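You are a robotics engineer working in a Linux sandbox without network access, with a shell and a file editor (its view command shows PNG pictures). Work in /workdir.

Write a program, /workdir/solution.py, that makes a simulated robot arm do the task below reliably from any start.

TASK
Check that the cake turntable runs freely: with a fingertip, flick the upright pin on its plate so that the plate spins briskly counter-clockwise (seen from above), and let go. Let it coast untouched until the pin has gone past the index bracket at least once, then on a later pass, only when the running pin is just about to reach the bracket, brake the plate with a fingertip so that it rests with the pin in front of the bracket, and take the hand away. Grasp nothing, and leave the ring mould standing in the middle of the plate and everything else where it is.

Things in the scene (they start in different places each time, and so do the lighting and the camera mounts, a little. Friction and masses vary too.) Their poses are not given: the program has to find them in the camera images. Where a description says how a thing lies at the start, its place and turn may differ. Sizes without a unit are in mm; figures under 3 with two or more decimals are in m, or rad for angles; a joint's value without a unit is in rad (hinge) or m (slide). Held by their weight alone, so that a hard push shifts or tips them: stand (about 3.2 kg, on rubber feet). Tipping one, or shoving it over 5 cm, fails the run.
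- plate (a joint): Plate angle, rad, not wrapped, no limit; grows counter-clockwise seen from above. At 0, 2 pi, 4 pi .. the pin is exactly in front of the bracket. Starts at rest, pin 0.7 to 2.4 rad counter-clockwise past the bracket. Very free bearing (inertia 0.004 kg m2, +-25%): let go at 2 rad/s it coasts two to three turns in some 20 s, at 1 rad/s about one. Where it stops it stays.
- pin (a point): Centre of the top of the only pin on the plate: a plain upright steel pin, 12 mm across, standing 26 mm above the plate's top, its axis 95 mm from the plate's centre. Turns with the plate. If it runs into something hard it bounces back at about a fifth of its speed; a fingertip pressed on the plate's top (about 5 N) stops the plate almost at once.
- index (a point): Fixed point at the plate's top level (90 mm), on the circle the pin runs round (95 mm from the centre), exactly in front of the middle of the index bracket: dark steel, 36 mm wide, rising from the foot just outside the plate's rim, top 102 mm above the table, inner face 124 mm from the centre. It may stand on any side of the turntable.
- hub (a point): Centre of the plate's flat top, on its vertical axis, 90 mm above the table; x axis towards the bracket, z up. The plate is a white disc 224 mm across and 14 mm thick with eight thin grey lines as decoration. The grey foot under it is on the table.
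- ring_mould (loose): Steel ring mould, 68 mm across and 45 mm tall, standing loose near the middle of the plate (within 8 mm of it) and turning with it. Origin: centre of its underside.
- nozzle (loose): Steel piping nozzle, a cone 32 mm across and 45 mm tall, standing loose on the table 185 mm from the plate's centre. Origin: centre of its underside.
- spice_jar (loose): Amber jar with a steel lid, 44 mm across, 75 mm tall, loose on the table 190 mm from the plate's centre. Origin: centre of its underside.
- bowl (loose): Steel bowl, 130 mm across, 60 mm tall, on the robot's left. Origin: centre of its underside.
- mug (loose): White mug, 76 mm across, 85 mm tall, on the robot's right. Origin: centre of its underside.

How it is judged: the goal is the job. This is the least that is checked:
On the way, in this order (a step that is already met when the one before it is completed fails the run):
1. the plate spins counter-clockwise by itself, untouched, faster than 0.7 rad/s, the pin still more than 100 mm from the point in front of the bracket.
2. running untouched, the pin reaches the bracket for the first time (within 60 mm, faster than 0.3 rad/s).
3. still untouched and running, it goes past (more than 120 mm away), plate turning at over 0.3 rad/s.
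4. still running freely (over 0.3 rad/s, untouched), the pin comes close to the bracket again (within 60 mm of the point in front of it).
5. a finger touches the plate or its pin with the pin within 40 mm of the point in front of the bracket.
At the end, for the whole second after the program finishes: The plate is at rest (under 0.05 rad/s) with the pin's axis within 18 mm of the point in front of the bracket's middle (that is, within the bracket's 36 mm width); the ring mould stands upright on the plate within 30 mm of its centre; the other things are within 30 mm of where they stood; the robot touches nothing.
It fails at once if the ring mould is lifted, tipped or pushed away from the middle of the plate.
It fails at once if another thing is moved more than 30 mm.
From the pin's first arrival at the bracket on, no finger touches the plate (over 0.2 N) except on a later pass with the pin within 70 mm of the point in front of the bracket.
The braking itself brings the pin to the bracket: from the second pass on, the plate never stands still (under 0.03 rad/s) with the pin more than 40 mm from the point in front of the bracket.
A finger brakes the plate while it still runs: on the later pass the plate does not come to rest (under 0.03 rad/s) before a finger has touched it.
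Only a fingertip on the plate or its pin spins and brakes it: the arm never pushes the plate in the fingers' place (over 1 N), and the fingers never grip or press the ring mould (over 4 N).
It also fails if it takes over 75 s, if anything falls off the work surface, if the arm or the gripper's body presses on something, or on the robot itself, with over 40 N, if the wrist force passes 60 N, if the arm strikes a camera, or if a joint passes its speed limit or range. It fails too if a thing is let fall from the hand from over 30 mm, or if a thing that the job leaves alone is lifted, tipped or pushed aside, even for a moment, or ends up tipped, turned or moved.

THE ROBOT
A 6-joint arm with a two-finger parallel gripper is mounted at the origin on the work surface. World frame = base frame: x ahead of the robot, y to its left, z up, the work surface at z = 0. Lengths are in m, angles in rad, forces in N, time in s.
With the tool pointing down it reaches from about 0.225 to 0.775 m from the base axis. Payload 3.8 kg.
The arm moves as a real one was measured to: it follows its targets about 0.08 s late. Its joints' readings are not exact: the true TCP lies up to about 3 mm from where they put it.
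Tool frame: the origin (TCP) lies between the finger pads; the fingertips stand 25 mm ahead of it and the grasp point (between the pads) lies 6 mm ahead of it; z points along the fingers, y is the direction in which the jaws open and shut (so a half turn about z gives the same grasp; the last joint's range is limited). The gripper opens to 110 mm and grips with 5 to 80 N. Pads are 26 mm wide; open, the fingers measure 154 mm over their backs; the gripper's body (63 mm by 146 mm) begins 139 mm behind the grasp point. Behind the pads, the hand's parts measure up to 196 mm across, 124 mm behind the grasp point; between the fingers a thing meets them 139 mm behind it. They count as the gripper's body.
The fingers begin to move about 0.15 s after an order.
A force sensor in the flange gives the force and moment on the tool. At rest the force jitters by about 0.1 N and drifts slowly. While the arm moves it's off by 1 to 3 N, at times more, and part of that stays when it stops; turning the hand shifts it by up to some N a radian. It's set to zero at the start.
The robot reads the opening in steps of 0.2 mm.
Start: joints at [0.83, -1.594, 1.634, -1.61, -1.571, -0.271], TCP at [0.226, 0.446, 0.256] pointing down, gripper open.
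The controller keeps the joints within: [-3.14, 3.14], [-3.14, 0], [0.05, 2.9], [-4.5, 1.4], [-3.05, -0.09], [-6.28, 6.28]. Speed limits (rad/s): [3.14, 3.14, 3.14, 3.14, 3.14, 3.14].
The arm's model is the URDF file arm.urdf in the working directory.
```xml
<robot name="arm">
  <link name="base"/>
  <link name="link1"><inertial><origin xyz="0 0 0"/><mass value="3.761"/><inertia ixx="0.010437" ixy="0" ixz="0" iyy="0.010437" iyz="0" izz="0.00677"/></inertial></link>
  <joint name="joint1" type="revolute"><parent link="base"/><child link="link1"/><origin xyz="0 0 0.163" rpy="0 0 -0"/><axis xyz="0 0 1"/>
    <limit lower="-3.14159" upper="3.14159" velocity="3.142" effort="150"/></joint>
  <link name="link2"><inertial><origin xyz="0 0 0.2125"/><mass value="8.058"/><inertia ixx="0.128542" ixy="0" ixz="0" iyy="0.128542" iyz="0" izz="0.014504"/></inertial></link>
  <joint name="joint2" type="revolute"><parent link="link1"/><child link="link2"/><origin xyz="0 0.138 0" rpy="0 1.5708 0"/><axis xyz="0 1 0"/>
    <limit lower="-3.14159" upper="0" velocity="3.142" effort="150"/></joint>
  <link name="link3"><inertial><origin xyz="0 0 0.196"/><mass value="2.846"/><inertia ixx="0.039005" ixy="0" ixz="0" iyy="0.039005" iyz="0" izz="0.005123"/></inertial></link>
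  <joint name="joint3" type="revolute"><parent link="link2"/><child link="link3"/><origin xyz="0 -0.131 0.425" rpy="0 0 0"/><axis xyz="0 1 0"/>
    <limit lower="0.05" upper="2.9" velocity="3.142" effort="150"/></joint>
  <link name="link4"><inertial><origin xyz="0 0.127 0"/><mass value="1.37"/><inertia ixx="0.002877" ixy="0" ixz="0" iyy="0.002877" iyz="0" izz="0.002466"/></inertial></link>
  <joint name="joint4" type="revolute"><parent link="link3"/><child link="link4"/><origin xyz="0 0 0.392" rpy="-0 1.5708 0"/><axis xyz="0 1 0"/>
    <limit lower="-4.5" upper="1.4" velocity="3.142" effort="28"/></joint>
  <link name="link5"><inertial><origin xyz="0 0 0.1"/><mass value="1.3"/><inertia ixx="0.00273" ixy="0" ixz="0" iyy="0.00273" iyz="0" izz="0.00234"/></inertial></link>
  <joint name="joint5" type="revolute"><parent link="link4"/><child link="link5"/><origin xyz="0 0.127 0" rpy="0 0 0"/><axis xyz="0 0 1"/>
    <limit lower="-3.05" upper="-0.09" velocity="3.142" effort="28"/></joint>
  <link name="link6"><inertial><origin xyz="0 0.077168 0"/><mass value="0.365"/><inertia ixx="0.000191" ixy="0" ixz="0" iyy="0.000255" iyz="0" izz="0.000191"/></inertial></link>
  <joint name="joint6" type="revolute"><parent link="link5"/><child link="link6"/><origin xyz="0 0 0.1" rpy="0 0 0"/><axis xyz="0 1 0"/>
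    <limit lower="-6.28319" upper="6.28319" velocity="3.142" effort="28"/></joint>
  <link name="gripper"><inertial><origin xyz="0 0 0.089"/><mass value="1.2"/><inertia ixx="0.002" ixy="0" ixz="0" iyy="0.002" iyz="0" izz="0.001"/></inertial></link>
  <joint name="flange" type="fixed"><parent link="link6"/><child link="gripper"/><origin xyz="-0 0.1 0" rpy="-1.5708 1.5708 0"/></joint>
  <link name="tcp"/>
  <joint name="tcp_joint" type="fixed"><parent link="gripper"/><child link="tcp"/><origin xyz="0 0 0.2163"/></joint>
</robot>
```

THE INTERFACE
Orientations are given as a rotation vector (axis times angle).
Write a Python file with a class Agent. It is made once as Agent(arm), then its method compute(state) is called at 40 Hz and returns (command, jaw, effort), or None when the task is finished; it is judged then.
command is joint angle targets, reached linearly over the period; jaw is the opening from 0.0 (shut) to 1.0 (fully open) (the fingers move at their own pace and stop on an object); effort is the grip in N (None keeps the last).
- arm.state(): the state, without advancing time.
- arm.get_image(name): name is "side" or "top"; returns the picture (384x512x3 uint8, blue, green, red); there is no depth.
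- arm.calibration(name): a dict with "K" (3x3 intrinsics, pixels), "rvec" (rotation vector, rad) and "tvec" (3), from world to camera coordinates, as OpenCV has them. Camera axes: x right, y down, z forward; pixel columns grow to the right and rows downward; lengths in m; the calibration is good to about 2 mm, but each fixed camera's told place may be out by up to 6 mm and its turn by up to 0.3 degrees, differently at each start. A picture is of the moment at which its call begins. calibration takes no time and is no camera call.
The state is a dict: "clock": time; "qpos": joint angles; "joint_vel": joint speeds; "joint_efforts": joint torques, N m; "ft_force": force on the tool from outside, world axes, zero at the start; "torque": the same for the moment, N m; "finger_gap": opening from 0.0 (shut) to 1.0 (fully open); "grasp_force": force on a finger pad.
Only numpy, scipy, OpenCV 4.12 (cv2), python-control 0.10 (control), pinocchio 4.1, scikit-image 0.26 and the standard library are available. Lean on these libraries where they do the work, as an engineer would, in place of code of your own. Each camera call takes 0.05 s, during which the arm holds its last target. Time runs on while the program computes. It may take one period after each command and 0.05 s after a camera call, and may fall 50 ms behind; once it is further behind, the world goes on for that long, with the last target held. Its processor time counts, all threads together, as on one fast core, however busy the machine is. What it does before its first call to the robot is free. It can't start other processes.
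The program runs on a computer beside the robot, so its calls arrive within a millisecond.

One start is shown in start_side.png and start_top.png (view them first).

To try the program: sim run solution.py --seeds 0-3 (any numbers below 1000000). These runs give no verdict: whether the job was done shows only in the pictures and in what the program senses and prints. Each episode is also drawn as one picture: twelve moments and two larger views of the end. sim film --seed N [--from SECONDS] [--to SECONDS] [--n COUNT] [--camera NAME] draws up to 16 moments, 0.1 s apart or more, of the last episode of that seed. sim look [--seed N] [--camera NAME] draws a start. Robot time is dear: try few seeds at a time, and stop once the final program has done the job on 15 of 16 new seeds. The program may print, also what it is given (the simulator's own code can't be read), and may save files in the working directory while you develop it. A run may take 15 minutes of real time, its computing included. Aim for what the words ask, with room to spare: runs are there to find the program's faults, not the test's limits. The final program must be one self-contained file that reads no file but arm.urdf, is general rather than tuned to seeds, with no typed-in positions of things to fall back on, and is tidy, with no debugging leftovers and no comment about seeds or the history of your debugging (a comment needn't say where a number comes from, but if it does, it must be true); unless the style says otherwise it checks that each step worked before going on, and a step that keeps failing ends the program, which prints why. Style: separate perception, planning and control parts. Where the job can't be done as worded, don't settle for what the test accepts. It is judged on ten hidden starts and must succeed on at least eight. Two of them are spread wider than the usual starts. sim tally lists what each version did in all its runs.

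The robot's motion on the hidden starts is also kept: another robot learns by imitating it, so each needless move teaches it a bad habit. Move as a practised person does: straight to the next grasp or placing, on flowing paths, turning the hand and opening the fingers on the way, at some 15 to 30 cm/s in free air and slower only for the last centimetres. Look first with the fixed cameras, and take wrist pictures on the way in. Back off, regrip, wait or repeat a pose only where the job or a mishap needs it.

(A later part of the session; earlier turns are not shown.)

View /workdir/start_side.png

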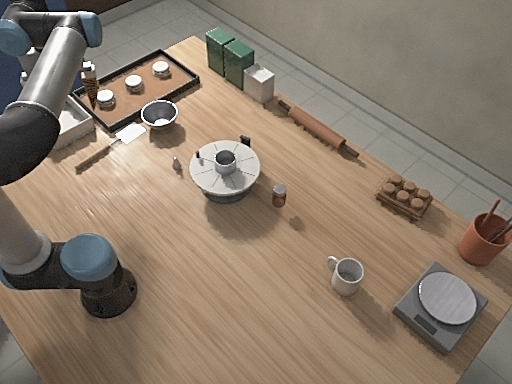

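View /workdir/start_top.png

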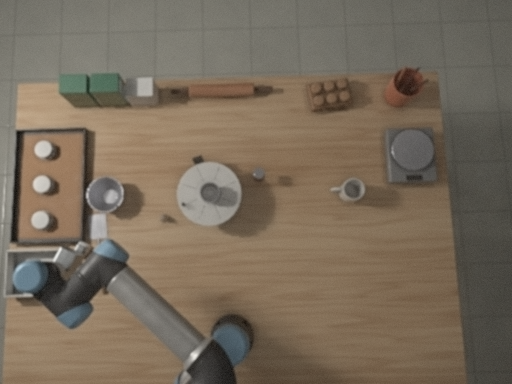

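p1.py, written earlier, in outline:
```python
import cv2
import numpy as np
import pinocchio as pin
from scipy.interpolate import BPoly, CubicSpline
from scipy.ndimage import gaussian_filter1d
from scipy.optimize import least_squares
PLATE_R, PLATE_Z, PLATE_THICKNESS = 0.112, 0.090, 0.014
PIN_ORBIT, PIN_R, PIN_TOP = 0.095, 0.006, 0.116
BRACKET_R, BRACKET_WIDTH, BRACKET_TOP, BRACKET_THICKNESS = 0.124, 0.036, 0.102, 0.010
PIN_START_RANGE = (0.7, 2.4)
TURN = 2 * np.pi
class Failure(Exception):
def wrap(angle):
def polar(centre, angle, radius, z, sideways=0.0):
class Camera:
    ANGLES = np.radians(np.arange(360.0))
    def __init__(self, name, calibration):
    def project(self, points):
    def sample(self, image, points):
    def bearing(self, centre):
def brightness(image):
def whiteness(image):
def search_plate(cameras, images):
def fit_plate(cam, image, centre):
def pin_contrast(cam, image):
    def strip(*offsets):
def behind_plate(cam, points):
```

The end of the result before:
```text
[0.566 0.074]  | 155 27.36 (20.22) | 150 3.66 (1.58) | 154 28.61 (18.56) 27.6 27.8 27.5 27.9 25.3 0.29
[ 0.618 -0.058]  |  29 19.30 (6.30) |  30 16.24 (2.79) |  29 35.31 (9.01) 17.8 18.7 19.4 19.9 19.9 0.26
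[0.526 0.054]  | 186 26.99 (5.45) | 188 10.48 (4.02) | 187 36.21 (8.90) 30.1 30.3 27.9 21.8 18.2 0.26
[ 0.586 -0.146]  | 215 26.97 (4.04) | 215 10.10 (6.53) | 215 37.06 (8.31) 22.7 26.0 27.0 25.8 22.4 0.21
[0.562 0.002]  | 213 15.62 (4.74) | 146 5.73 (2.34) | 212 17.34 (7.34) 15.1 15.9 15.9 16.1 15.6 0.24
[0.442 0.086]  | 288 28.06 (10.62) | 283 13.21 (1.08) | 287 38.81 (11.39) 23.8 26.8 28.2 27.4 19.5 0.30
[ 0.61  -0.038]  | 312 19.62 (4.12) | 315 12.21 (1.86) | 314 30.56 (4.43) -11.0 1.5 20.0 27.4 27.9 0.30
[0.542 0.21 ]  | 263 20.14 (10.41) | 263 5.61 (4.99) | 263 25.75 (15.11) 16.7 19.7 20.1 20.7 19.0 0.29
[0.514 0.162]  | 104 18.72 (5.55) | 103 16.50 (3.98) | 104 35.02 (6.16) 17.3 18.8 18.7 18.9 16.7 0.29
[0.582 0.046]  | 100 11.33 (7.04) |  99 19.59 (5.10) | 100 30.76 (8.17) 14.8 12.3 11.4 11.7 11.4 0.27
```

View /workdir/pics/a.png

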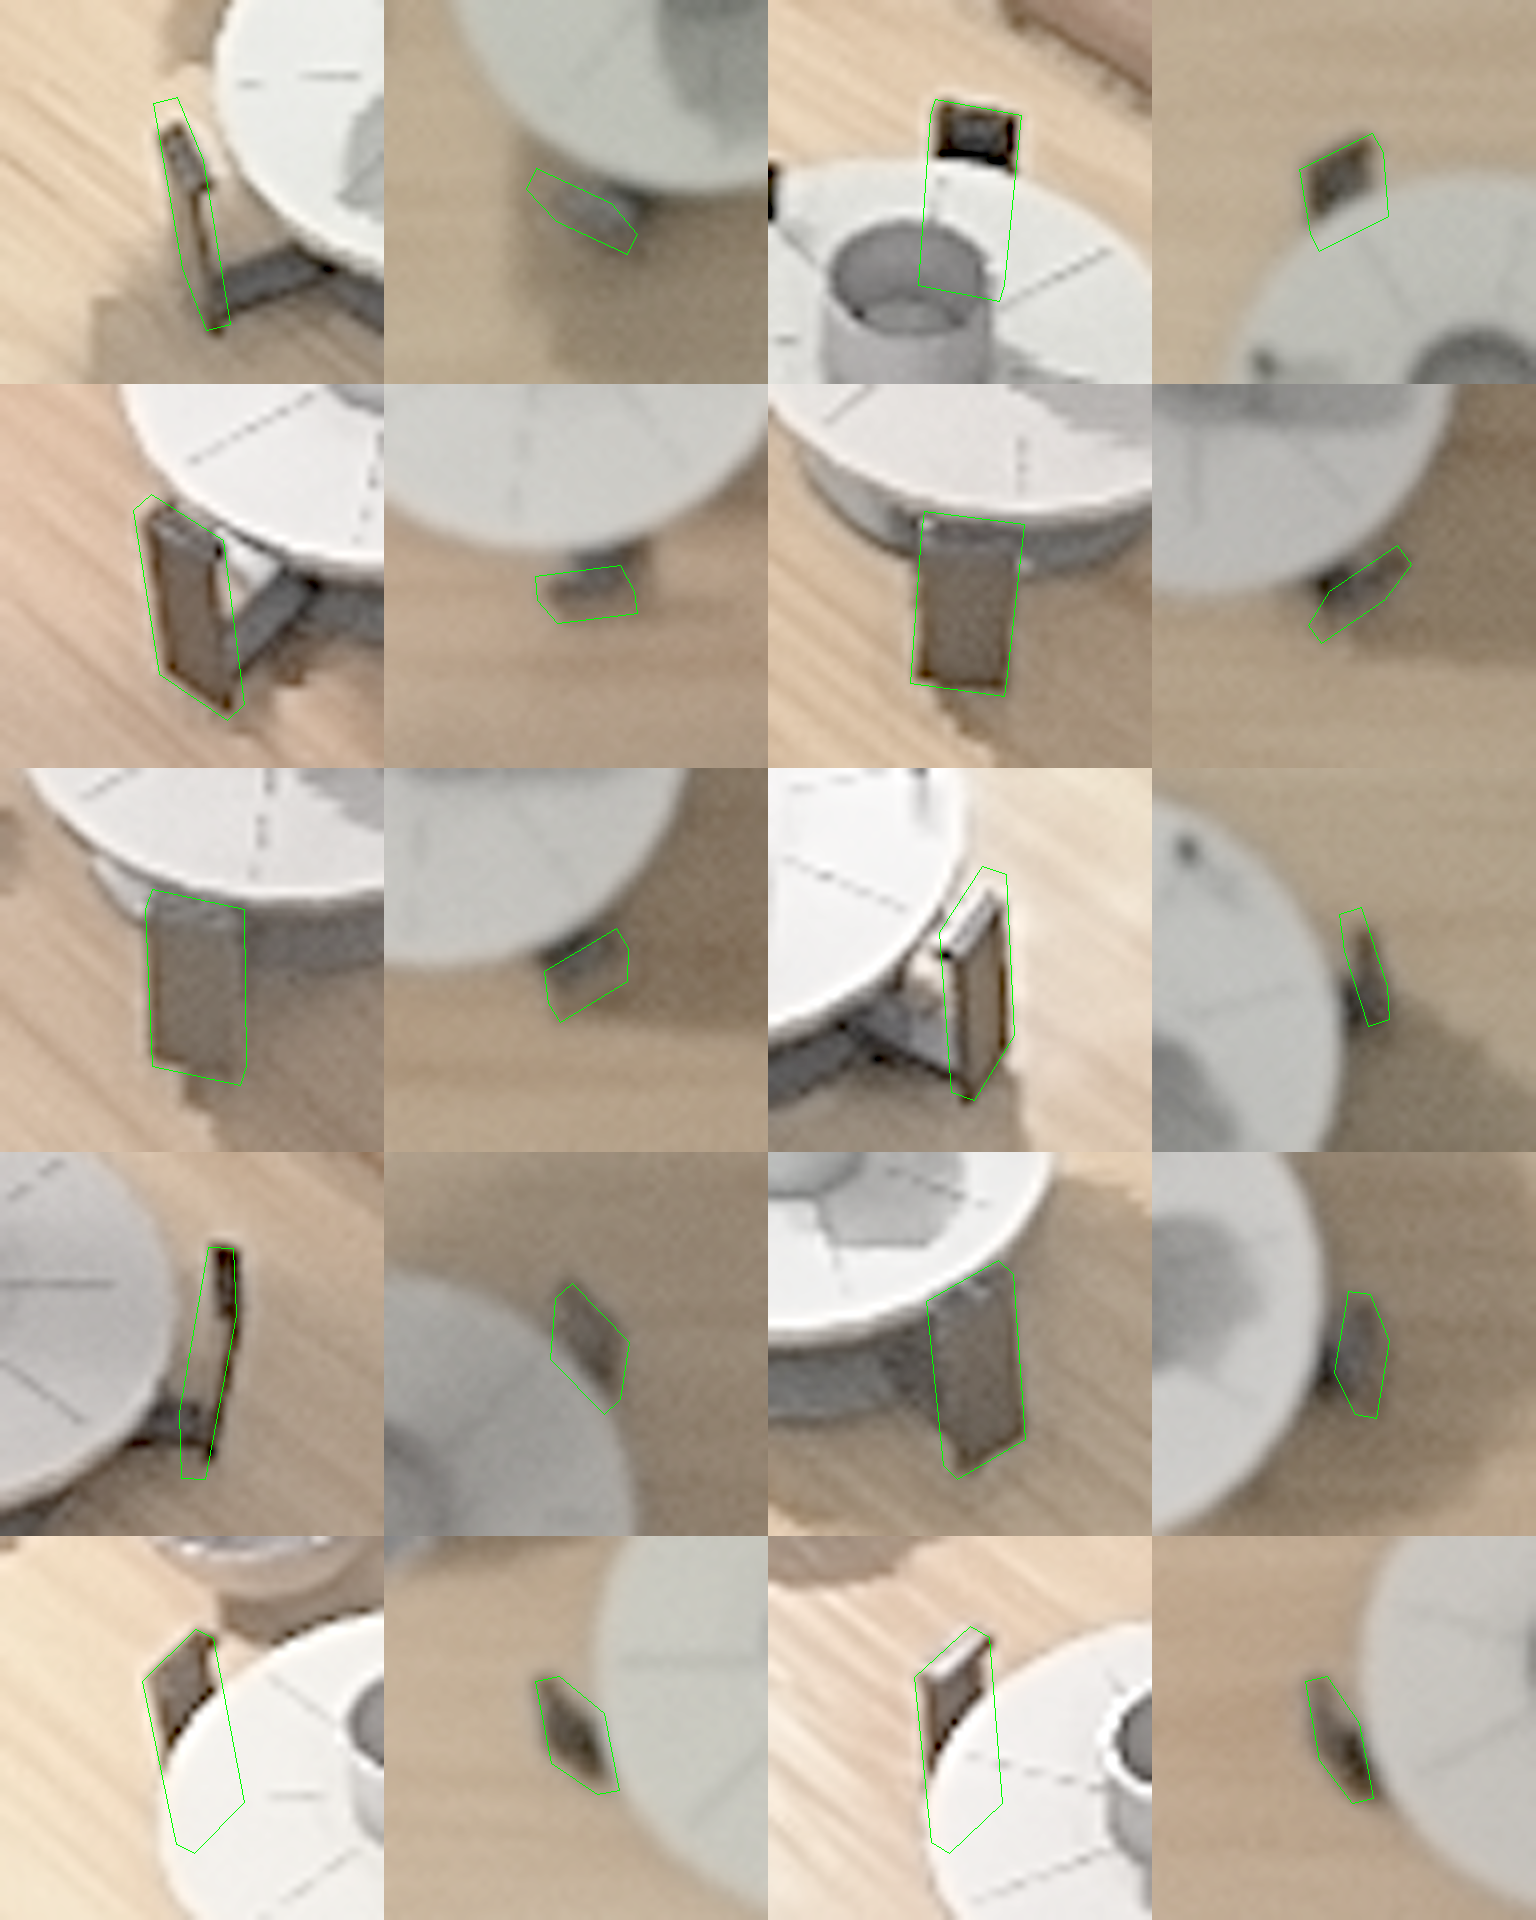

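```bash
cd /workdir; cat > v3.py <<'E'
import pickle,glob,time,sys
from p1 import *
import p1
A0=[152,29,187,215,212,285,314,263,104,100]
for f,a0 in zip(sorted(glob.glob('data/g*.pkl')),A0):
    d=pickle.load(open(f,'rb'))
    cams=[Camera(n,d['cal'][n]) for n in('side','top')]; ims=[d['im'][c.name][0] for c in cams]
    c0=search_plate(cams,ims); s=''
    for cam,im in zip(cams,ims):
        cam.centre=centre=fit_plate(cam,im,c0)
        angles = cam.ANGLES[::3]
        radii = PLATE_R + np.arange(-0.010, 0.0101, 0.0002)
        rays = cam.sample(whiteness(im), polar(centre, angles[:, None], radii, PLATE_Z))
        slope = gaussian_filter1d(rays, 6, axis=1, order=1)
        rr=(radii[slope.argmin(1)]-PLATE_R)*1e3
        k=int(np.degrees(cam.bearing(centre))%360/3)
        s+=str(np.median(np.roll(rr,5-k).reshape(12,10),1).round(1).tolist())
    best=[]
    for r in np.arange(.120,.131,.001):
      for th in(.003,.004,.006,.008,.01):
       for w in(.032,.036):
        p1.BRACKET_R=r;p1.BRACKET_THICKNESS=th;p1.BRACKET_WIDTH=w
        an=a0+np.arange(-8,8,.5); b=bracket_contrast(cams[0],ims[0],np.radians(an)); best.append((b.max().round(1),r.round(3),th,w,an[b.argmax()]))
    print(s,'\n   ',np.array(sorted(best)[-2:]).tolist())
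E
python3 v3.py
```

```text
[-1.9, -1.8, -1.4, -0.5, -0.1, 0.5, -0.5, 0.3, -0.2, -1.3, -1.8, 4.4][0.1, 0.2, 0.0, -0.5, 0.1, 0.8, 0.5, 0.2, -0.5, -0.8, -0.2, 1.2] 
    [[32.0, 0.128, 0.008, 0.032, 158.5], [32.3, 0.127, 0.008, 0.032, 158.0]]
[-2.8, -2.2, -1.2, -1.4, -0.6, 0.2, 0.3, 0.1, -0.4, -1.4, -0.6, -2.0][0.1, 0.7, 0.5, 0.5, 0.8, 0.6, 0.4, 1.6, 0.2, 1.0, 1.3, 0.8] 
    [[20.3, 0.129, 0.008, 0.036, 29.0], [20.4, 0.13, 0.008, 0.036, 29.0]]
[-1.6, -0.8, 0.2, -2.3, -0.2, 0.0, 0.9, 0.2, 0.0, -0.7, -1.1, -2.0][1.0, 1.0, 0.8, 0.5, 0.8, 0.4, 0.4, 0.9, 1.1, 0.7, 1.1, -0.1] 
    [[34.0, 0.129, 0.003, 0.036, 187.5], [34.0, 0.129, 0.004, 0.036, 187.5]]
[0.2, 0.5, 0.6, -0.7, 0.2, 0.2, -0.4, 0.2, -0.2, -0.4, 0.0, -0.4][0.3, -0.4, 0.7, 1.0, 1.0, 0.3, 0.1, 0.1, 0.8, 0.5, 0.9, 0.9] 
    [[27.0, 0.124, 0.01, 0.036, 215.0], [27.0, 0.128, 0.006, 0.036, 215.0]]
[-2.1, -1.1, -0.3, -1.9, -0.7, 0.1, 0.2, 0.4, -0.4, -0.7, -1.0, -1.8][-1.4, 0.2, 0.3, 0.2, 0.1, -1.0, 0.4, 0.4, -0.3, 0.6, 0.4, 0.2] 
    [[20.5, 0.129, 0.004, 0.032, 210.5], [20.7, 0.13, 0.003, 0.032, 210.5]]
[0.4, 1.7, -0.1, -0.8, 0.0, -0.2, 0.4, 0.2, 0.0, -0.4, 0.0, 1.0][0.2, 0.2, 0.6, -0.5, 0.2, -0.4, 0.6, 0.7, 0.2, 0.1, -1.0, 0.8] 
    [[39.0, 0.13, 0.008, 0.032, 284.0], [39.1, 0.131, 0.006, 0.036, 284.0]]
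[-0.4, 5.9, 1.9, -0.2, -1.0, -0.1, 0.4, 1.5, -0.6, -0.3, 2.3, 5.3][0.1, -0.2, -0.2, -0.2, 0.9, 0.1, 0.4, -0.4, 0.0, 0.1, 0.5, -0.2] 
    [[35.3, 0.13, 0.008, 0.036, 316.0], [35.7, 0.129, 0.008, 0.036, 316.0]]
[-0.4, 0.6, 0.9, -2.1, -0.1, 0.3, -0.3, 0.0, 0.2, 0.0, 0.3, -0.3][0.9, 1.8, 0.7, 1.0, 0.3, 0.0, 0.7, 1.5, 1.4, 0.5, 0.0, -0.1] 
    [[22.5, 0.13, 0.004, 0.032, 264.5], [22.5, 0.131, 0.003, 0.032, 264.0]]
[-1.9, -0.9, -0.3, -1.8, 0.8, -0.1, -0.3, 0.1, -0.1, -0.8, -0.2, -1.4][-0.3, 0.9, 0.9, 0.5, -0.1, -0.2, 0.0, 0.7, 1.1, 0.9, -0.3, 0.1] 
    [[20.2, 0.13, 0.004, 0.036, 103.0], [20.3, 0.129, 0.008, 0.032, 102.5]]
[-0.4, -0.3, -0.2, -1.0, -0.4, -0.7, 0.8, 0.0, -0.2, -0.9, -1.4, -1.4][0.9, 1.3, 0.8, 0.1, -0.7, 0.0, 0.7, 0.6, 0.5, 2.0, 0.0, -0.6] 
    [[16.8, 0.124, 0.004, 0.036, 100.5], [17.1, 0.121, 0.006, 0.036, 102.5]]
```

```bash
cd /workdir; cat > exp.py <<'E'
exec(open('/workdir/p1.py').read())
import pickle
class Kin:
    def __init__(s):
        s.m=pin.buildModelFromUrdf('/workdir/arm.urdf'); s.d=s.m.createData(); s.f=s.m.getFrameId('tcp')
    def pose(s,q):
        pin.framesForwardKinematics(s.m,s.d,q); M=s.d.oMf[s.f]
        return np.r_[M.translation+.025*M.rotation[:,2],np.arctan2(M.rotation[1,0],M.rotation[0,0])]
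    def ik(s,p,q):
        c,n=np.cos(p[3]),np.sin(p[3]); R=np.array([[c,n,0],[n,-c,0],[0,0,-1.]])
        for _ in range(4):
            J=pin.computeFrameJacobian(s.m,s.d,q,s.f,pin.LOCAL_WORLD_ALIGNED); pin.framesForwardKinematics(s.m,s.d,q); M=s.d.oMf[s.f]
            q=q+np.linalg.solve(J,np.r_[p[:3]+[0,0,.025]-M.translation,pin.log3(R@M.rotation.T)])
        return q
class Agent:
    def __init__(s,arm): s.arm=arm; s.k=Kin(); s.g=s.run(); s.log=[]
    def compute(s,st):
        s.st=st; p=next(s.g,None)
        if p is None:
            pickle.dump((s.log,s.fr,s.cams_cal),open('/workdir/data/e%d.pkl'%(s.c[0]*1e4),'wb')); return None
        s.log.append(np.r_[st['clock'],p,s.k.pose(st['qpos']),st['ft_force']]); s.p=p
        s.q=s.k.ik(p,s.q); return s.q,0.015,20
    def go(s,p,T):
        a=s.p.copy()
        for u in np.arange(1,int(T*40)+1)/int(T*40): yield a+(p-a)*u**3*(10-15*u+6*u*u)
    def run(s):
        s.q=s.st['qpos']; s.p=s.k.pose(s.q); s.fr=[]; print(s.p)
        s.cams_cal={n:s.arm.calibration(n) for n in('side','top')}
        cams=[Camera(n,s.arm.calibration(n)) for n in('side','top')]; ims=[s.arm.get_image(c.name) for c in cams]
        c0=search_plate(cams,ims)
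        for c,im in zip(cams,ims): c.centre=fit_plate(c,im,c0)
        s.c=C=(cams[0].centre+cams[1].centre)/2
        a=c.ANGLES[pin_contrast(cams[0],ims[0])[0].argmax()]
        yaw=s.p[3]+wrap(2*(a-s.p[3]))/2
        P=lambda an,z,r=.095:np.r_[polar(C,an,r,z),yaw]
        yield from s.go(P(a-.4,.17),2); yield from s.go(P(a-.4,.097),1)
        for _ in range(8): yield s.p
        f0=s.st['ft_force'][2]
        while s.st['ft_force'][2]-f0<8 and s.p[2]>.082: yield s.p-[0,0,.004/40,0]
        for _ in range(12): yield s.p
        yield from s.go(P(a-.4,.102),.5)
        # flick
        w=2.3; T=.45; an=a-.4
        for t in np.arange(1,40)/40:
            v=w*(np.sin(np.pi/2*min(t/T,1))**2 if t<T+.05 else np.cos(np.pi/2*min((t-T-.05)/.3,1))**2)
            an+=v/40; yield P(an,.102)
        yield from s.go(P(an,.16),.5)
        yield from s.go(P(cams[0].bearing(C)+np.pi,.15,.085),1)
        while s.st['clock']<19:
            t=s.arm.state()['clock']; im=s.arm.get_image('side'); pc=pin_contrast(cams[0],im)[0]
            s.fr.append((t,pc,im if len(s.fr)%10==0 else None,s.arm.get_image('top') if len(s.fr)%40==0 else None)); yield s.p
E
time sim run exp.py --seeds 0-1; ls pics data
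```

```text
seed 0: ran (20.32 s)
  peaks (forces smoothed over 0.04 s; joint_speed as a share of its limit): {'wrist_N': 9.24, 'joint_speed': 0.73}
  printed:
    [ 0.2263386   0.4458207   0.23109213 -2.04057233]
seed 1: ran (20.32 s)
  peaks (forces smoothed over 0.04 s; joint_speed as a share of its limit): {'wrist_N': 10.41, 'joint_speed': 0.35}
  printed:
    [ 0.22634234  0.44583336  0.23109935 -2.04059633]
seed 0 drawn, picture: /workdir/pics/film_12_0.png
seed 1 drawn, picture: /workdir/pics/film_12_1.png
2 run
data:
e5265.pkl
e5679.pkl
g1799215621250735191.pkl
g1799215623531747506.pkl
g1799215623639561671.pkl
g1799215623825071124.pkl
g1799215631679293569.pkl
g1799215633558965481.pkl
g1799215633831796461.pkl
g1799215634778074933.pkl
g1799215640601704103.pkl
g1799215642159687863.pkl

pics:
a.png
film_12_0.png
film_12_1.png
look_1.png

real	1m4.329s
user	0m0.049s
sys	0m0.030s
```

View /workdir/pics/film_12_0.png

```bash
cd /workdir; cat > an.py <<'E'
import pickle,glob,numpy as np,cv2
from scipy.optimize import least_squares
np.set_printoptions(precision=4,suppress=True,linewidth=200)
rows=[]
for f in sorted(glob.glob('data/e*.pkl')):
    log,fr,cal=pickle.load(open(f,'rb')); L=np.array(log)
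    i=np.argmin(L[:260,3]); print(f)
    for r in L[i-16:i+20]: print('%.3f cmd %.2f z %.2f'%(r[0],r[3]*1e3,r[7]*1e3),r[9:])
    for r in L[i+30:i+75:2]: print('%.3f'%r[0],(r[1:4]-r[5:8])*1e3,r[9:])
    t=np.array([x[0] for x in fr]); P=np.array([x[1] for x in fr]); a=P.argmax(1); ok=P.max(1)>.5
    print([(int(x),round(float(y),2)) for x,y in zip(a,P.max(1))])
    t=t[ok]-t[0]; a=np.unwrap(np.radians(a[ok]))
    m=lambda p:p[0]+(p[1]+p[2]/p[3])*(1-np.exp(-p[3]*t))/p[3]-p[2]/p[3]*t
    r=least_squares(lambda p:m(p)-a,[a[0],2,.05,.07],loss='soft_l1',f_scale=.02); print(r.x,np.degrees(r.fun).round(1))
    rows.append(np.hstack([fr[10][2],fr[40][3]]))
cv2.imwrite('pics/a.png',cv2.resize(np.vstack(rows),None,fx=1.8,fy=1.8,interpolation=cv2.INTER_CUBIC))
E
python3 an.py
```

View /workdir/pics/a.png

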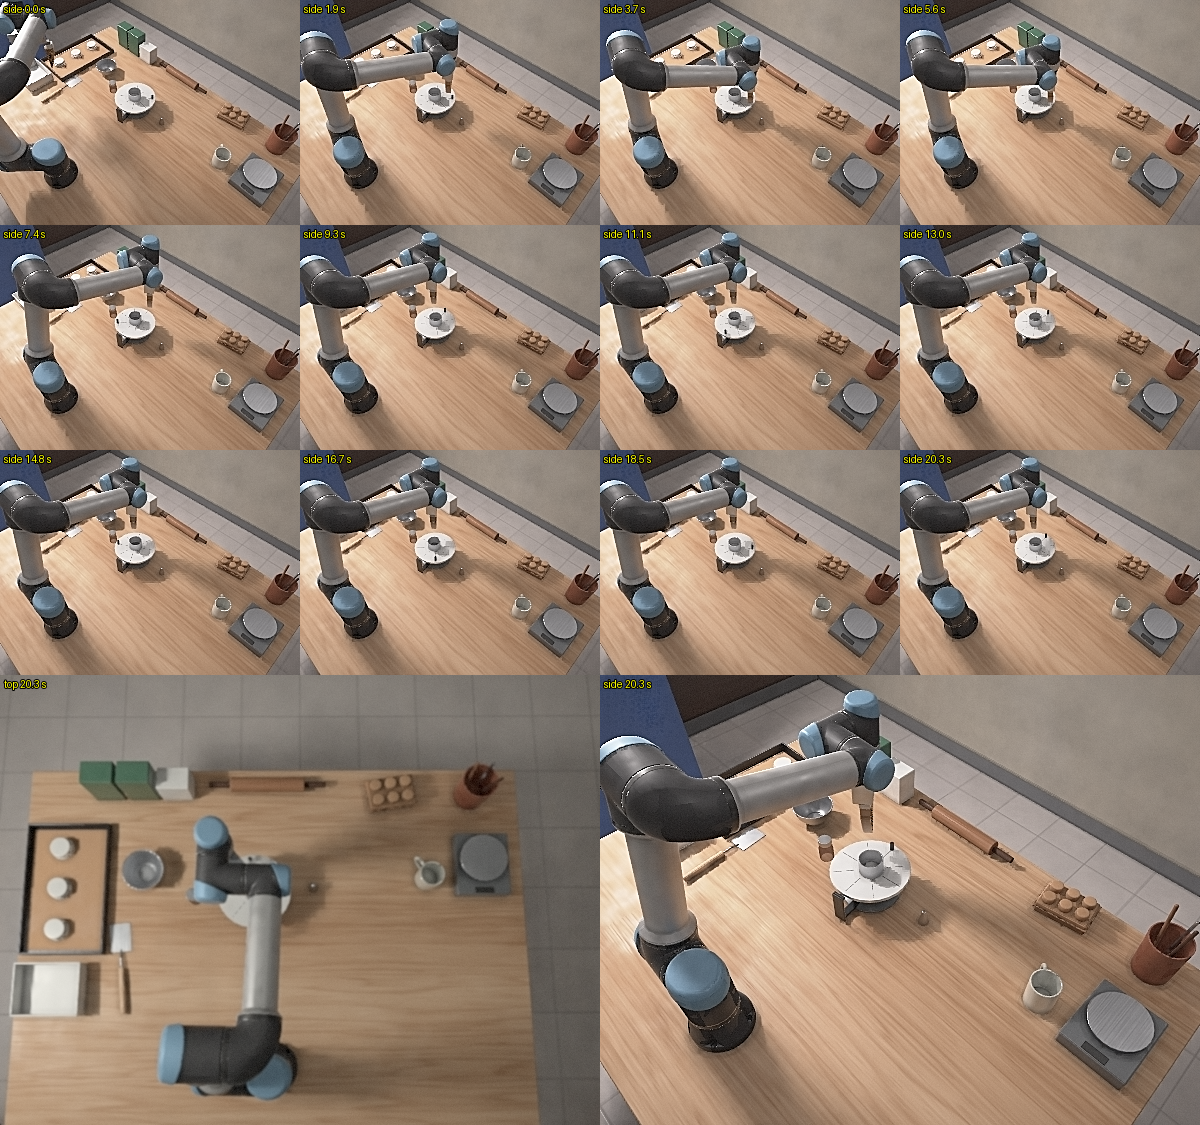

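```text
data/e5265.pkl
4.475 cmd 92.20 z 92.58 [-5.7864 -1.89   -0.3281]
4.500 cmd 92.10 z 92.48 [-5.7444 -2.2678 -0.007 ]
4.525 cmd 92.00 z 92.39 [-5.9053 -2.0671  0.098 ]
4.550 cmd 91.90 z 92.28 [-5.7879 -2.0743  0.14  ]
4.575 cmd 91.80 z 92.19 [-5.959  -2.2279  0.117 ]
4.600 cmd 91.70 z 92.09 [-5.8607 -2.0951  0.9544]
4.625 cmd 91.60 z 92.03 [-6.2263 -2.3269  1.5473]
4.650 cmd 91.50 z 91.97 [-6.0483 -1.9514  2.0486]
4.675 cmd 91.40 z 91.91 [-6.3237 -1.8452  2.4589]
4.700 cmd 91.30 z 91.85 [-6.3984 -1.6951  3.4043]
4.725 cmd 91.20 z 91.81 [-6.1421 -1.671   3.794 ]
4.750 cmd 91.10 z 91.75 [-6.3055 -1.9496  4.6718]
4.775 cmd 91.00 z 91.68 [-6.4764 -1.8241  5.0611]
4.800 cmd 90.90 z 91.65 [-6.3754 -1.423   5.4005]
4.825 cmd 90.80 z 91.62 [-6.5785 -1.3561  6.0377]
4.850 cmd 90.70 z 91.55 [-6.4209 -1.6027  6.7134]
4.875 cmd 90.60 z 91.48 [-6.5614 -1.3851  7.314 ]
4.900 cmd 90.60 z 91.44 [-6.4817 -1.0404  7.8893]
4.925 cmd 90.60 z 91.41 [-6.5911 -1.0289  8.4943]
4.950 cmd 90.60 z 91.36 [-6.5237 -0.7317  8.8139]
4.975 cmd 90.60 z 91.37 [-6.7179 -0.9488  8.7989]
5.000 cmd 90.60 z 91.36 [-6.8206 -0.7793  9.132 ]
5.025 cmd 90.60 z 91.37 [-6.8634 -0.765   8.8868]
5.050 cmd 90.60 z 91.36 [-6.9445 -0.865   9.0772]
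5.075 cmd 90.60 z 91.38 [-6.6578 -0.9598  8.9065]
5.100 cmd 90.60 z 91.38 [-6.7423 -0.9113  8.8688]
5.125 cmd 90.60 z 91.37 [-7.0254 -0.8945  8.8675]
5.150 cmd 90.60 z 91.38 [-6.854  -0.8083  8.8807]
5.175 cmd 90.60 z 91.38 [-6.8584 -0.9375  8.9585]
5.200 cmd 90.61 z 91.38 [-6.9158 -0.8323  8.7012]
5.225 cmd 90.70 z 91.37 [-6.7725 -0.7604  8.8055]
5.250 cmd 90.90 z 91.37 [-6.9162 -1.2288  8.8778]
5.275 cmd 91.26 z 91.40 [-6.7656 -1.0233  8.6284]
5.300 cmd 91.78 z 91.45 [-6.4023 -0.848   7.6601]
5.325 cmd 92.46 z 91.55 [-6.4687 -1.0142  6.0371]
5.350 cmd 93.28 z 91.73 [-6.2802 -0.9797  4.637 ]
5.625 [-0.0737  0.0262  1.7217] [-6.2563 -1.9159 -0.3464]
5.675 [-0.0794  0.0169  0.6959] [-5.5029 -2.4143  0.079 ]
5.725 [0.0989 0.0978 0.1285] [-5.4651 -2.7489 -0.1407]
5.775 [ 1.0423  0.3356 -0.0165] [-5.8951 -2.5154 -0.226 ]
5.825 [ 2.8835  0.9924 -0.0343] [-6.3546 -2.654  -0.6816]
5.875 [ 5.4834  2.0797 -0.0437] [-6.4057 -2.9242 -0.2479]
5.925 [8.474  3.6568 0.0187] [-6.6729 -3.0143  0.2015]
5.975 [11.3123  5.7612 -0.0654] [-7.0507 -3.1801  0.5674]
6.025 [13.5538  8.3161 -0.1051] [-7.8484 -2.9783  0.4208]
6.075 [14.8017 11.1657 -0.1399] [-6.735  -2.3717 -0.0696]
6.125 [14.6563 13.702  -0.1362] [-6.41   -3.2507 -0.1544]
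6.175 [13.4796 15.7106 -0.1034] [-6.4303 -3.5179  1.0661]
6.225 [11.5046 16.8502 -0.0577] [-6.5968 -4.2852 -0.1581]
6.275 [ 8.7948 16.1655 -0.0075] [-5.964  -2.4598  0.0541]
6.325 [ 5.861  13.2841  0.0507] [-5.7883 -2.3637  0.7405]
6.375 [3.3399 8.9502 0.0716] [-4.4851 -1.3498 -0.4573]
6.425 [1.5366 4.5409 0.0198] [-6.2614 -1.0597 -0.3603]
6.475 [0.5169 1.445  0.0573] [-6.0029 -0.927   0.2131]
6.525 [0.1226 0.1934 0.0737] [-6.1334 -2.3458 -0.3401]
6.575 [ 0.0198 -0.0906  0.0577] [-6.2504 -2.5054 -0.2971]
6.625 [ 0.0122 -0.0948  0.0442] [-6.4439 -2.5601 -0.0465]
6.675 [-0.002  -0.0702  0.0883] [-6.2509 -2.4696  0.0181]
6.725 [ 0.0025 -0.0301  1.5331] [-5.8735 -2.529  -0.1994]
[(239, 0.78), (254, 0.82), (263, 0.72), (272, 0.59), (282, 0.69), (289, 0.7), (299, 0.73), (313, 0.67), (313, 0.65), (322, 0.62), (331, 0.75), (341, 0.81), (349, 0.82), (358, 0.81), (6, 0.71), (15, 0.69), (23, 0.72), (31, 0.73), (40, 0.71), (48, 0.75), (56, 0.79), (64, 0.73), (72, 0.73), (80, 0.75), (87, 0.77), (95, 0.72), (103, 0.74), (110, 0.74), (119, 0.63), (127, 0.7), (130, 0.75), (138, 0.72), (151, 0.76), (159, 0.81), (167, 0.78), (172, 0.77), (180, 0.77), (186, 0.83), (193, 0.84), (200, 0.81), (207, 0.79), (219, 0.81), (226, 0.8), (232, 0.78), (239, 0.83), (246, 0.76), (252, 0.8), (258, 0.77), (265, 0.69), (270, 0.61), (278, 0.57), (285, 0.64), (289, 0.64), (299, 0.76), (308, 0.67), (313, 0.7), (312, 0.66), (318, 0.72), (323, 0.65), (331, 0.73), (337, 0.76), (345, 0.8), (349, 0.82), (355, 0.72), (1, 0.77), (7, 0.72), (13, 0.79), (18, 0.73), (24, 0.73), (29, 0.74), (35, 0.72), (41, 0.74), (46, 0.74), (51, 0.73), (57, 0.75), (62, 0.73), (67, 0.77), (72, 0.73), (77, 0.79), (82, 0.78), (87, 0.78), (95, 0.73), (100, 0.75), (104, 0.75), (110, 0.75), (114, 0.74), (120, 0.69), (125, 0.7), (127, 0.75), (130, 0.75), (135, 0.73), (146, 0.73), (150, 0.77), (154, 0.72), (159, 0.78), (164, 0.79), (168, 0.79), (172, 0.85), (175, 0.76), (180, 0.78), (184, 0.81), (188, 0.78), (191, 0.77), (196, 0.76), (200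, 0.82), (204, 0.8), (207, 0.79), (211, 0.82), (215, 0.81), (219, 0.82), (223, 0.8), (226, 0.81), (230, 0.8), (233, 0.81), (237, 0.79), (241, 0.77), (244, 0.79), (248, 0.78), (252, 0.79), (255, 0.78), (258, 0.76), (264, 0.65), (267, 0.67), (270, 0.69), (273, 0.64), (278, 0.54), (281, 0.68), (285, 0.61), (285, 0.66), (289, 0.73), (294, 0.72), (299, 0.73), (299, 0.78), (300, 0.72), (309, 0.66), (313, 0.67), (307, 0.64), (310, 0.65), (312, 0.63), (315, 0.64), (318, 0.72), (320, 0.68)]
[4.1609 2.141  0.076  0.0511] [-0.6 -0.3 -0.3 -0.3 -1.3  0.6 -0.6 -5.8  2.9  2.6  2.2  0.7  1.2  0.7  1.   0.4  0.6  0.8 -0.   0.1  0.1  0.1  0.  -0.1  0.7  0.5  0.2  0.9 -0.5 -1.   3.5  3.  -2.6 -3.3 -4.  -1.8 -2.6 -1.5 -1.4
 -1.4 -1.4 -1.9 -2.  -1.2 -1.5 -1.8 -1.2 -0.6 -1.   0.4 -1.1 -1.7  0.6 -3.1 -5.8 -4.6  2.5  2.6  3.7  1.7  1.6 -0.5  1.4  1.2  1.   0.7  0.4  1.   0.6  1.1  0.6  0.1  0.5  0.9  0.2  0.4  0.7  0.8
  1.   1.1  1.1  1.4  1.4  2.2  1.1  1.9  0.7  0.4  3.   4.7  4.3 -2.2 -1.7 -1.2 -1.8 -2.4 -2.1 -1.8 -0.5 -1.3 -1.1 -1.   0.1 -0.8 -0.8 -0.8  0.1 -0.  -0.2 -0.3 -0.6  0.2 -0.1  0.5  0.2 -0.2  0.3
 -0.2 -0.7 -0.3  0.1 -0.3 -0.   0.3  0.5 -1.3 -1.2 -2.1  1.   0.1 -1.9 -4.  -1.   0.9 -5.3 -6.5  2.3  2.1  2.8  2.5  2.2  2.8]
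data/e5679.pkl
4.475 cmd 92.20 z 92.58 [-1.0369 -0.0903 -0.0659]
4.500 cmd 92.10 z 92.47 [-0.7951  0.0181  0.2909]
4.525 cmd 92.00 z 92.38 [-0.6196  0.0676 -0.2339]
4.550 cmd 91.90 z 92.29 [-0.8239  0.0578 -0.1507]
4.575 cmd 91.80 z 92.18 [-0.5085 -0.0174 -0.0328]
4.600 cmd 91.70 z 92.08 [-0.7192 -0.1026 -0.0477]
4.625 cmd 91.60 z 91.99 [-0.8953 -0.2405  0.6627]
4.650 cmd 91.50 z 91.91 [-1.1147 -0.5207  1.4858]
4.675 cmd 91.40 z 91.83 [-1.4205 -0.4528  1.8734]
4.700 cmd 91.30 z 91.77 [-1.7483 -0.4877  2.5667]
4.725 cmd 91.20 z 91.71 [-1.6791 -0.3796  3.2863]
4.750 cmd 91.10 z 91.66 [-1.7887 -0.1595  4.1371]
4.775 cmd 91.00 z 91.59 [-2.1468 -0.3161  5.1461]
4.800 cmd 90.90 z 91.52 [-2.074  -0.2416  5.7488]
4.825 cmd 90.80 z 91.46 [-2.2998 -0.4003  6.3823]
4.850 cmd 90.70 z 91.41 [-2.3688 -0.7086  7.3245]
4.875 cmd 90.60 z 91.36 [-2.7003 -0.7863  8.2261]
4.900 cmd 90.60 z 91.32 [-3.1934 -1.0095  9.1197]
4.925 cmd 90.60 z 91.25 [-3.3987 -1.1146  9.5704]
4.950 cmd 90.60 z 91.21 [-3.4274 -1.4873 10.1164]
4.975 cmd 90.60 z 91.21 [-3.5724 -1.533  10.4114]
5.000 cmd 90.60 z 91.20 [-3.7228 -1.6361 10.4494]
5.025 cmd 90.60 z 91.19 [-3.6699 -1.4077 10.43  ]
5.050 cmd 90.60 z 91.21 [-3.6947 -1.3855 10.4432]
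5.075 cmd 90.60 z 91.20 [-3.6202 -1.3218 10.3738]
5.100 cmd 90.60 z 91.21 [-3.638  -1.1484 10.046 ]
5.125 cmd 90.60 z 91.20 [-3.5566 -1.4205 10.4919]
5.150 cmd 90.60 z 91.21 [-3.6297 -1.3727 10.5566]
5.175 cmd 90.60 z 91.21 [-3.6695 -1.3802 10.3396]
5.200 cmd 90.61 z 91.21 [-3.5841 -1.3068 10.2201]
5.225 cmd 90.70 z 91.21 [-3.6367 -1.4896 10.3431]
5.250 cmd 90.90 z 91.21 [-3.7608 -1.4599 10.1502]
5.275 cmd 91.26 z 91.24 [-3.2216 -1.3274 10.2134]
5.300 cmd 91.78 z 91.29 [-3.2946 -1.4422  9.2077]
5.325 cmd 92.46 z 91.38 [-3.1169 -1.1733  7.7895]
5.350 cmd 93.28 z 91.59 [-2.3658 -1.2381  4.9099]
5.625 [-0.0604  0.0082  1.7507] [-1.3706  0.0019 -0.0162]
5.675 [-0.077   0.0092  0.7172] [-0.7441  0.2102  0.0667]
5.725 [ 0.0013 -0.1647  0.1461] [-0.9575 -0.1304  0.0367]
5.775 [ 0.4485 -1.0336 -0.016 ] [-1.1523  0.1307 -0.003 ]
5.825 [ 1.3628 -2.7378 -0.0294] [-1.0647 -0.04   -0.1378]
5.875 [ 2.825  -5.1824 -0.0396] [-1.4947  0.6202 -0.2603]
5.925 [ 4.7878 -7.9162 -0.0296] [-2.0633  1.6926 -0.601 ]
5.975 [  7.2501 -10.5062  -0.0091] [-2.9982  0.748  -0.2144]
6.025 [ 10.0333 -12.4106  -0.0686] [-1.3014  0.5089 -0.0373]
6.075 [ 12.89   -13.2333  -0.1022] [-1.5633 -0.1372  0.9949]
6.125 [ 15.5885 -13.0689  -0.0171] [-2.2998  3.1589  0.004 ]
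6.175 [ 17.2002 -11.4179  -0.1342] [-1.8418 -0.3689  0.2464]
6.225 [18.0268 -9.2229 -0.1592] [-1.5756  0.5434  0.2787]
6.275 [16.9926 -6.545  -0.1571] [-0.9438 -0.8767  0.1595]
6.325 [13.8064 -3.9466 -0.1197] [-0.5872 -0.9345 -0.645 ]
6.375 [ 9.2866 -1.9566 -0.0439] [-0.3761 -0.4456 -0.2279]
6.425 [ 4.8119 -0.7843  0.0726] [1.3417 0.3209 0.1721]
6.475 [ 1.7162 -0.1735  0.1627] [ 1.2558 -0.5817 -0.6869]
6.525 [0.4018 0.02   0.1223] [ 0.3215 -0.7196 -0.0615]
6.575 [0.0656 0.0513 0.1457] [-0.5063  0.2016  0.0856]
6.625 [0.0208 0.0283 0.1079] [-0.2464  0.3282  0.0863]
6.675 [0.0065 0.0055 0.1304] [-0.3381 -0.0273 -0.1197]
6.725 [-0.0056  0.0091  1.5459] [-0.3181 -0.1442  0.1672]
[(218, 0.74), (237, 0.8), (249, 0.78), (259, 0.83), (272, 0.8), (282, 0.8), (293, 0.76), (304, 0.82), (317, 0.79), (328, 0.76), (339, 0.8), (350, 0.76), (0, 0.75), (12, 0.75), (22, 0.78), (32, 0.75), (43, 0.73), (54, 0.77), (64, 0.8), (75, 0.71), (85, 0.71), (96, 0.7), (106, 0.78), (115, 0.77), (125, 0.76), (134, 0.8), (141, 0.77), (158, 0.75), (167, 0.81), (177, 0.64), (185, 0.62), (195, 0.64), (205, 0.69), (214, 0.71), (223, 0.73), (233, 0.8), (242, 0.8), (251, 0.81), (260, 0.79), (269, 0.81), (278, 0.8), (293, 0.76), (301, 0.81), (309, 0.83), (320, 0.87), (329, 0.76), (339, 0.82), (348, 0.75), (356, 0.76), (5, 0.79), (13, 0.73), (21, 0.74), (30, 0.74), (38, 0.72), (47, 0.75), (55, 0.73), (63, 0.78), (71, 0.67), (80, 0.67), (87, 0.68), (96, 0.74), (103, 0.73), (111, 0.77), (120, 0.76), (128, 0.8), (133, 0.79), (138, 0.85), (152, 0.78), (159, 0.74), (166, 0.71), (174, 0.67), (180, 0.62), (188, 0.58), (195, 0.6), (203, 0.58), (209, 0.68), (216, 0.82), (223, 0.73), (231, 0.8), (237, 0.81), (244, 0.79), (255, 0.78), (262, 0.84), (269, 0.84), (275, 0.8), (282, 0.8), (289, 0.79), (295, 0.76), (301, 0.82), (306, 0.83), (315, 0.78), (321, 0.79), (329, 0.75), (335, 0.8), (341, 0.76), (348, 0.72), (354, 0.74), (0, 0.74), (7, 0.8), (12, 0.76), (19, 0.74), (24, 0.76), (30, 0.74), (36, 0.74), (42, 0.76), (48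, 0.78), (53, 0.74), (59, 0.73), (64, 0.78), (70, 0.68), (75, 0.65), (82, 0.67), (87, 0.66), (93, 0.67), (98, 0.74), (103, 0.74), (109, 0.72), (114, 0.79), (120, 0.75), (125, 0.76), (128, 0.83), (135, 0.81), (138, 0.84), (143, 0.8), (155, 0.67), (159, 0.74), (164, 0.74), (168, 0.67), (174, 0.65), (177, 0.69), (182, 0.64), (187, 0.59), (192, 0.63), (196, 0.66), (201, 0.67), (205, 0.67), (209, 0.68), (214, 0.72), (218, 0.78), (222, 0.76), (227, 0.77), (231, 0.8)]
[3.801  2.7177 0.0576 0.0574] [-0.2  0.2 -0.3  1.1 -0.5  0.9  1.1  1.3 -0.6 -0.5 -0.5 -0.6  0.3 -0.9 -0.2  0.5  0.1 -0.4  0.1 -0.5 -0.1 -0.8 -0.6  0.5  0.6  1.7  4.6 -2.4 -1.6 -1.8 -0.1 -0.4 -0.8 -0.2  0.3 -0.3  0.1  0.4  0.6
  0.8  1.   1.1  2.1  3.   0.9  0.7 -0.6 -0.9 -0.2 -0.6 -0.1  0.4 -0.2  0.2 -0.5 -0.2 -0.   0.1 -0.8  0.3 -0.7  0.2  0.1 -1.1 -1.3  1.5  4.1 -2.2 -1.7 -1.1 -1.6 -0.2 -0.8 -0.5 -1.2 -0.   0.2  0.3
 -0.6  0.4  0.4  0.9  0.7  0.5  1.3  1.   0.7  1.3  1.8  3.4  0.8  1.3 -0.4 -0.   0.3 -0.5 -0.3 -0.1 -1.   0.  -1.   0.  -0.1 -0.2 -0.3 -0.5  0.2 -0.1  0.6  0.2  0.8 -0.6 -0.1 -0.7 -0.3  0.1 -0.6
 -0.3 -1.  -0.8  1.3  2.9  4.9  4.9 -2.1 -1.2 -1.3 -0.4 -1.6  0.2 -0.1 -0.4 -0.7 -0.1 -0.5  0.1  0.6  0.   0.5  0.9  0.2  0.6]
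```

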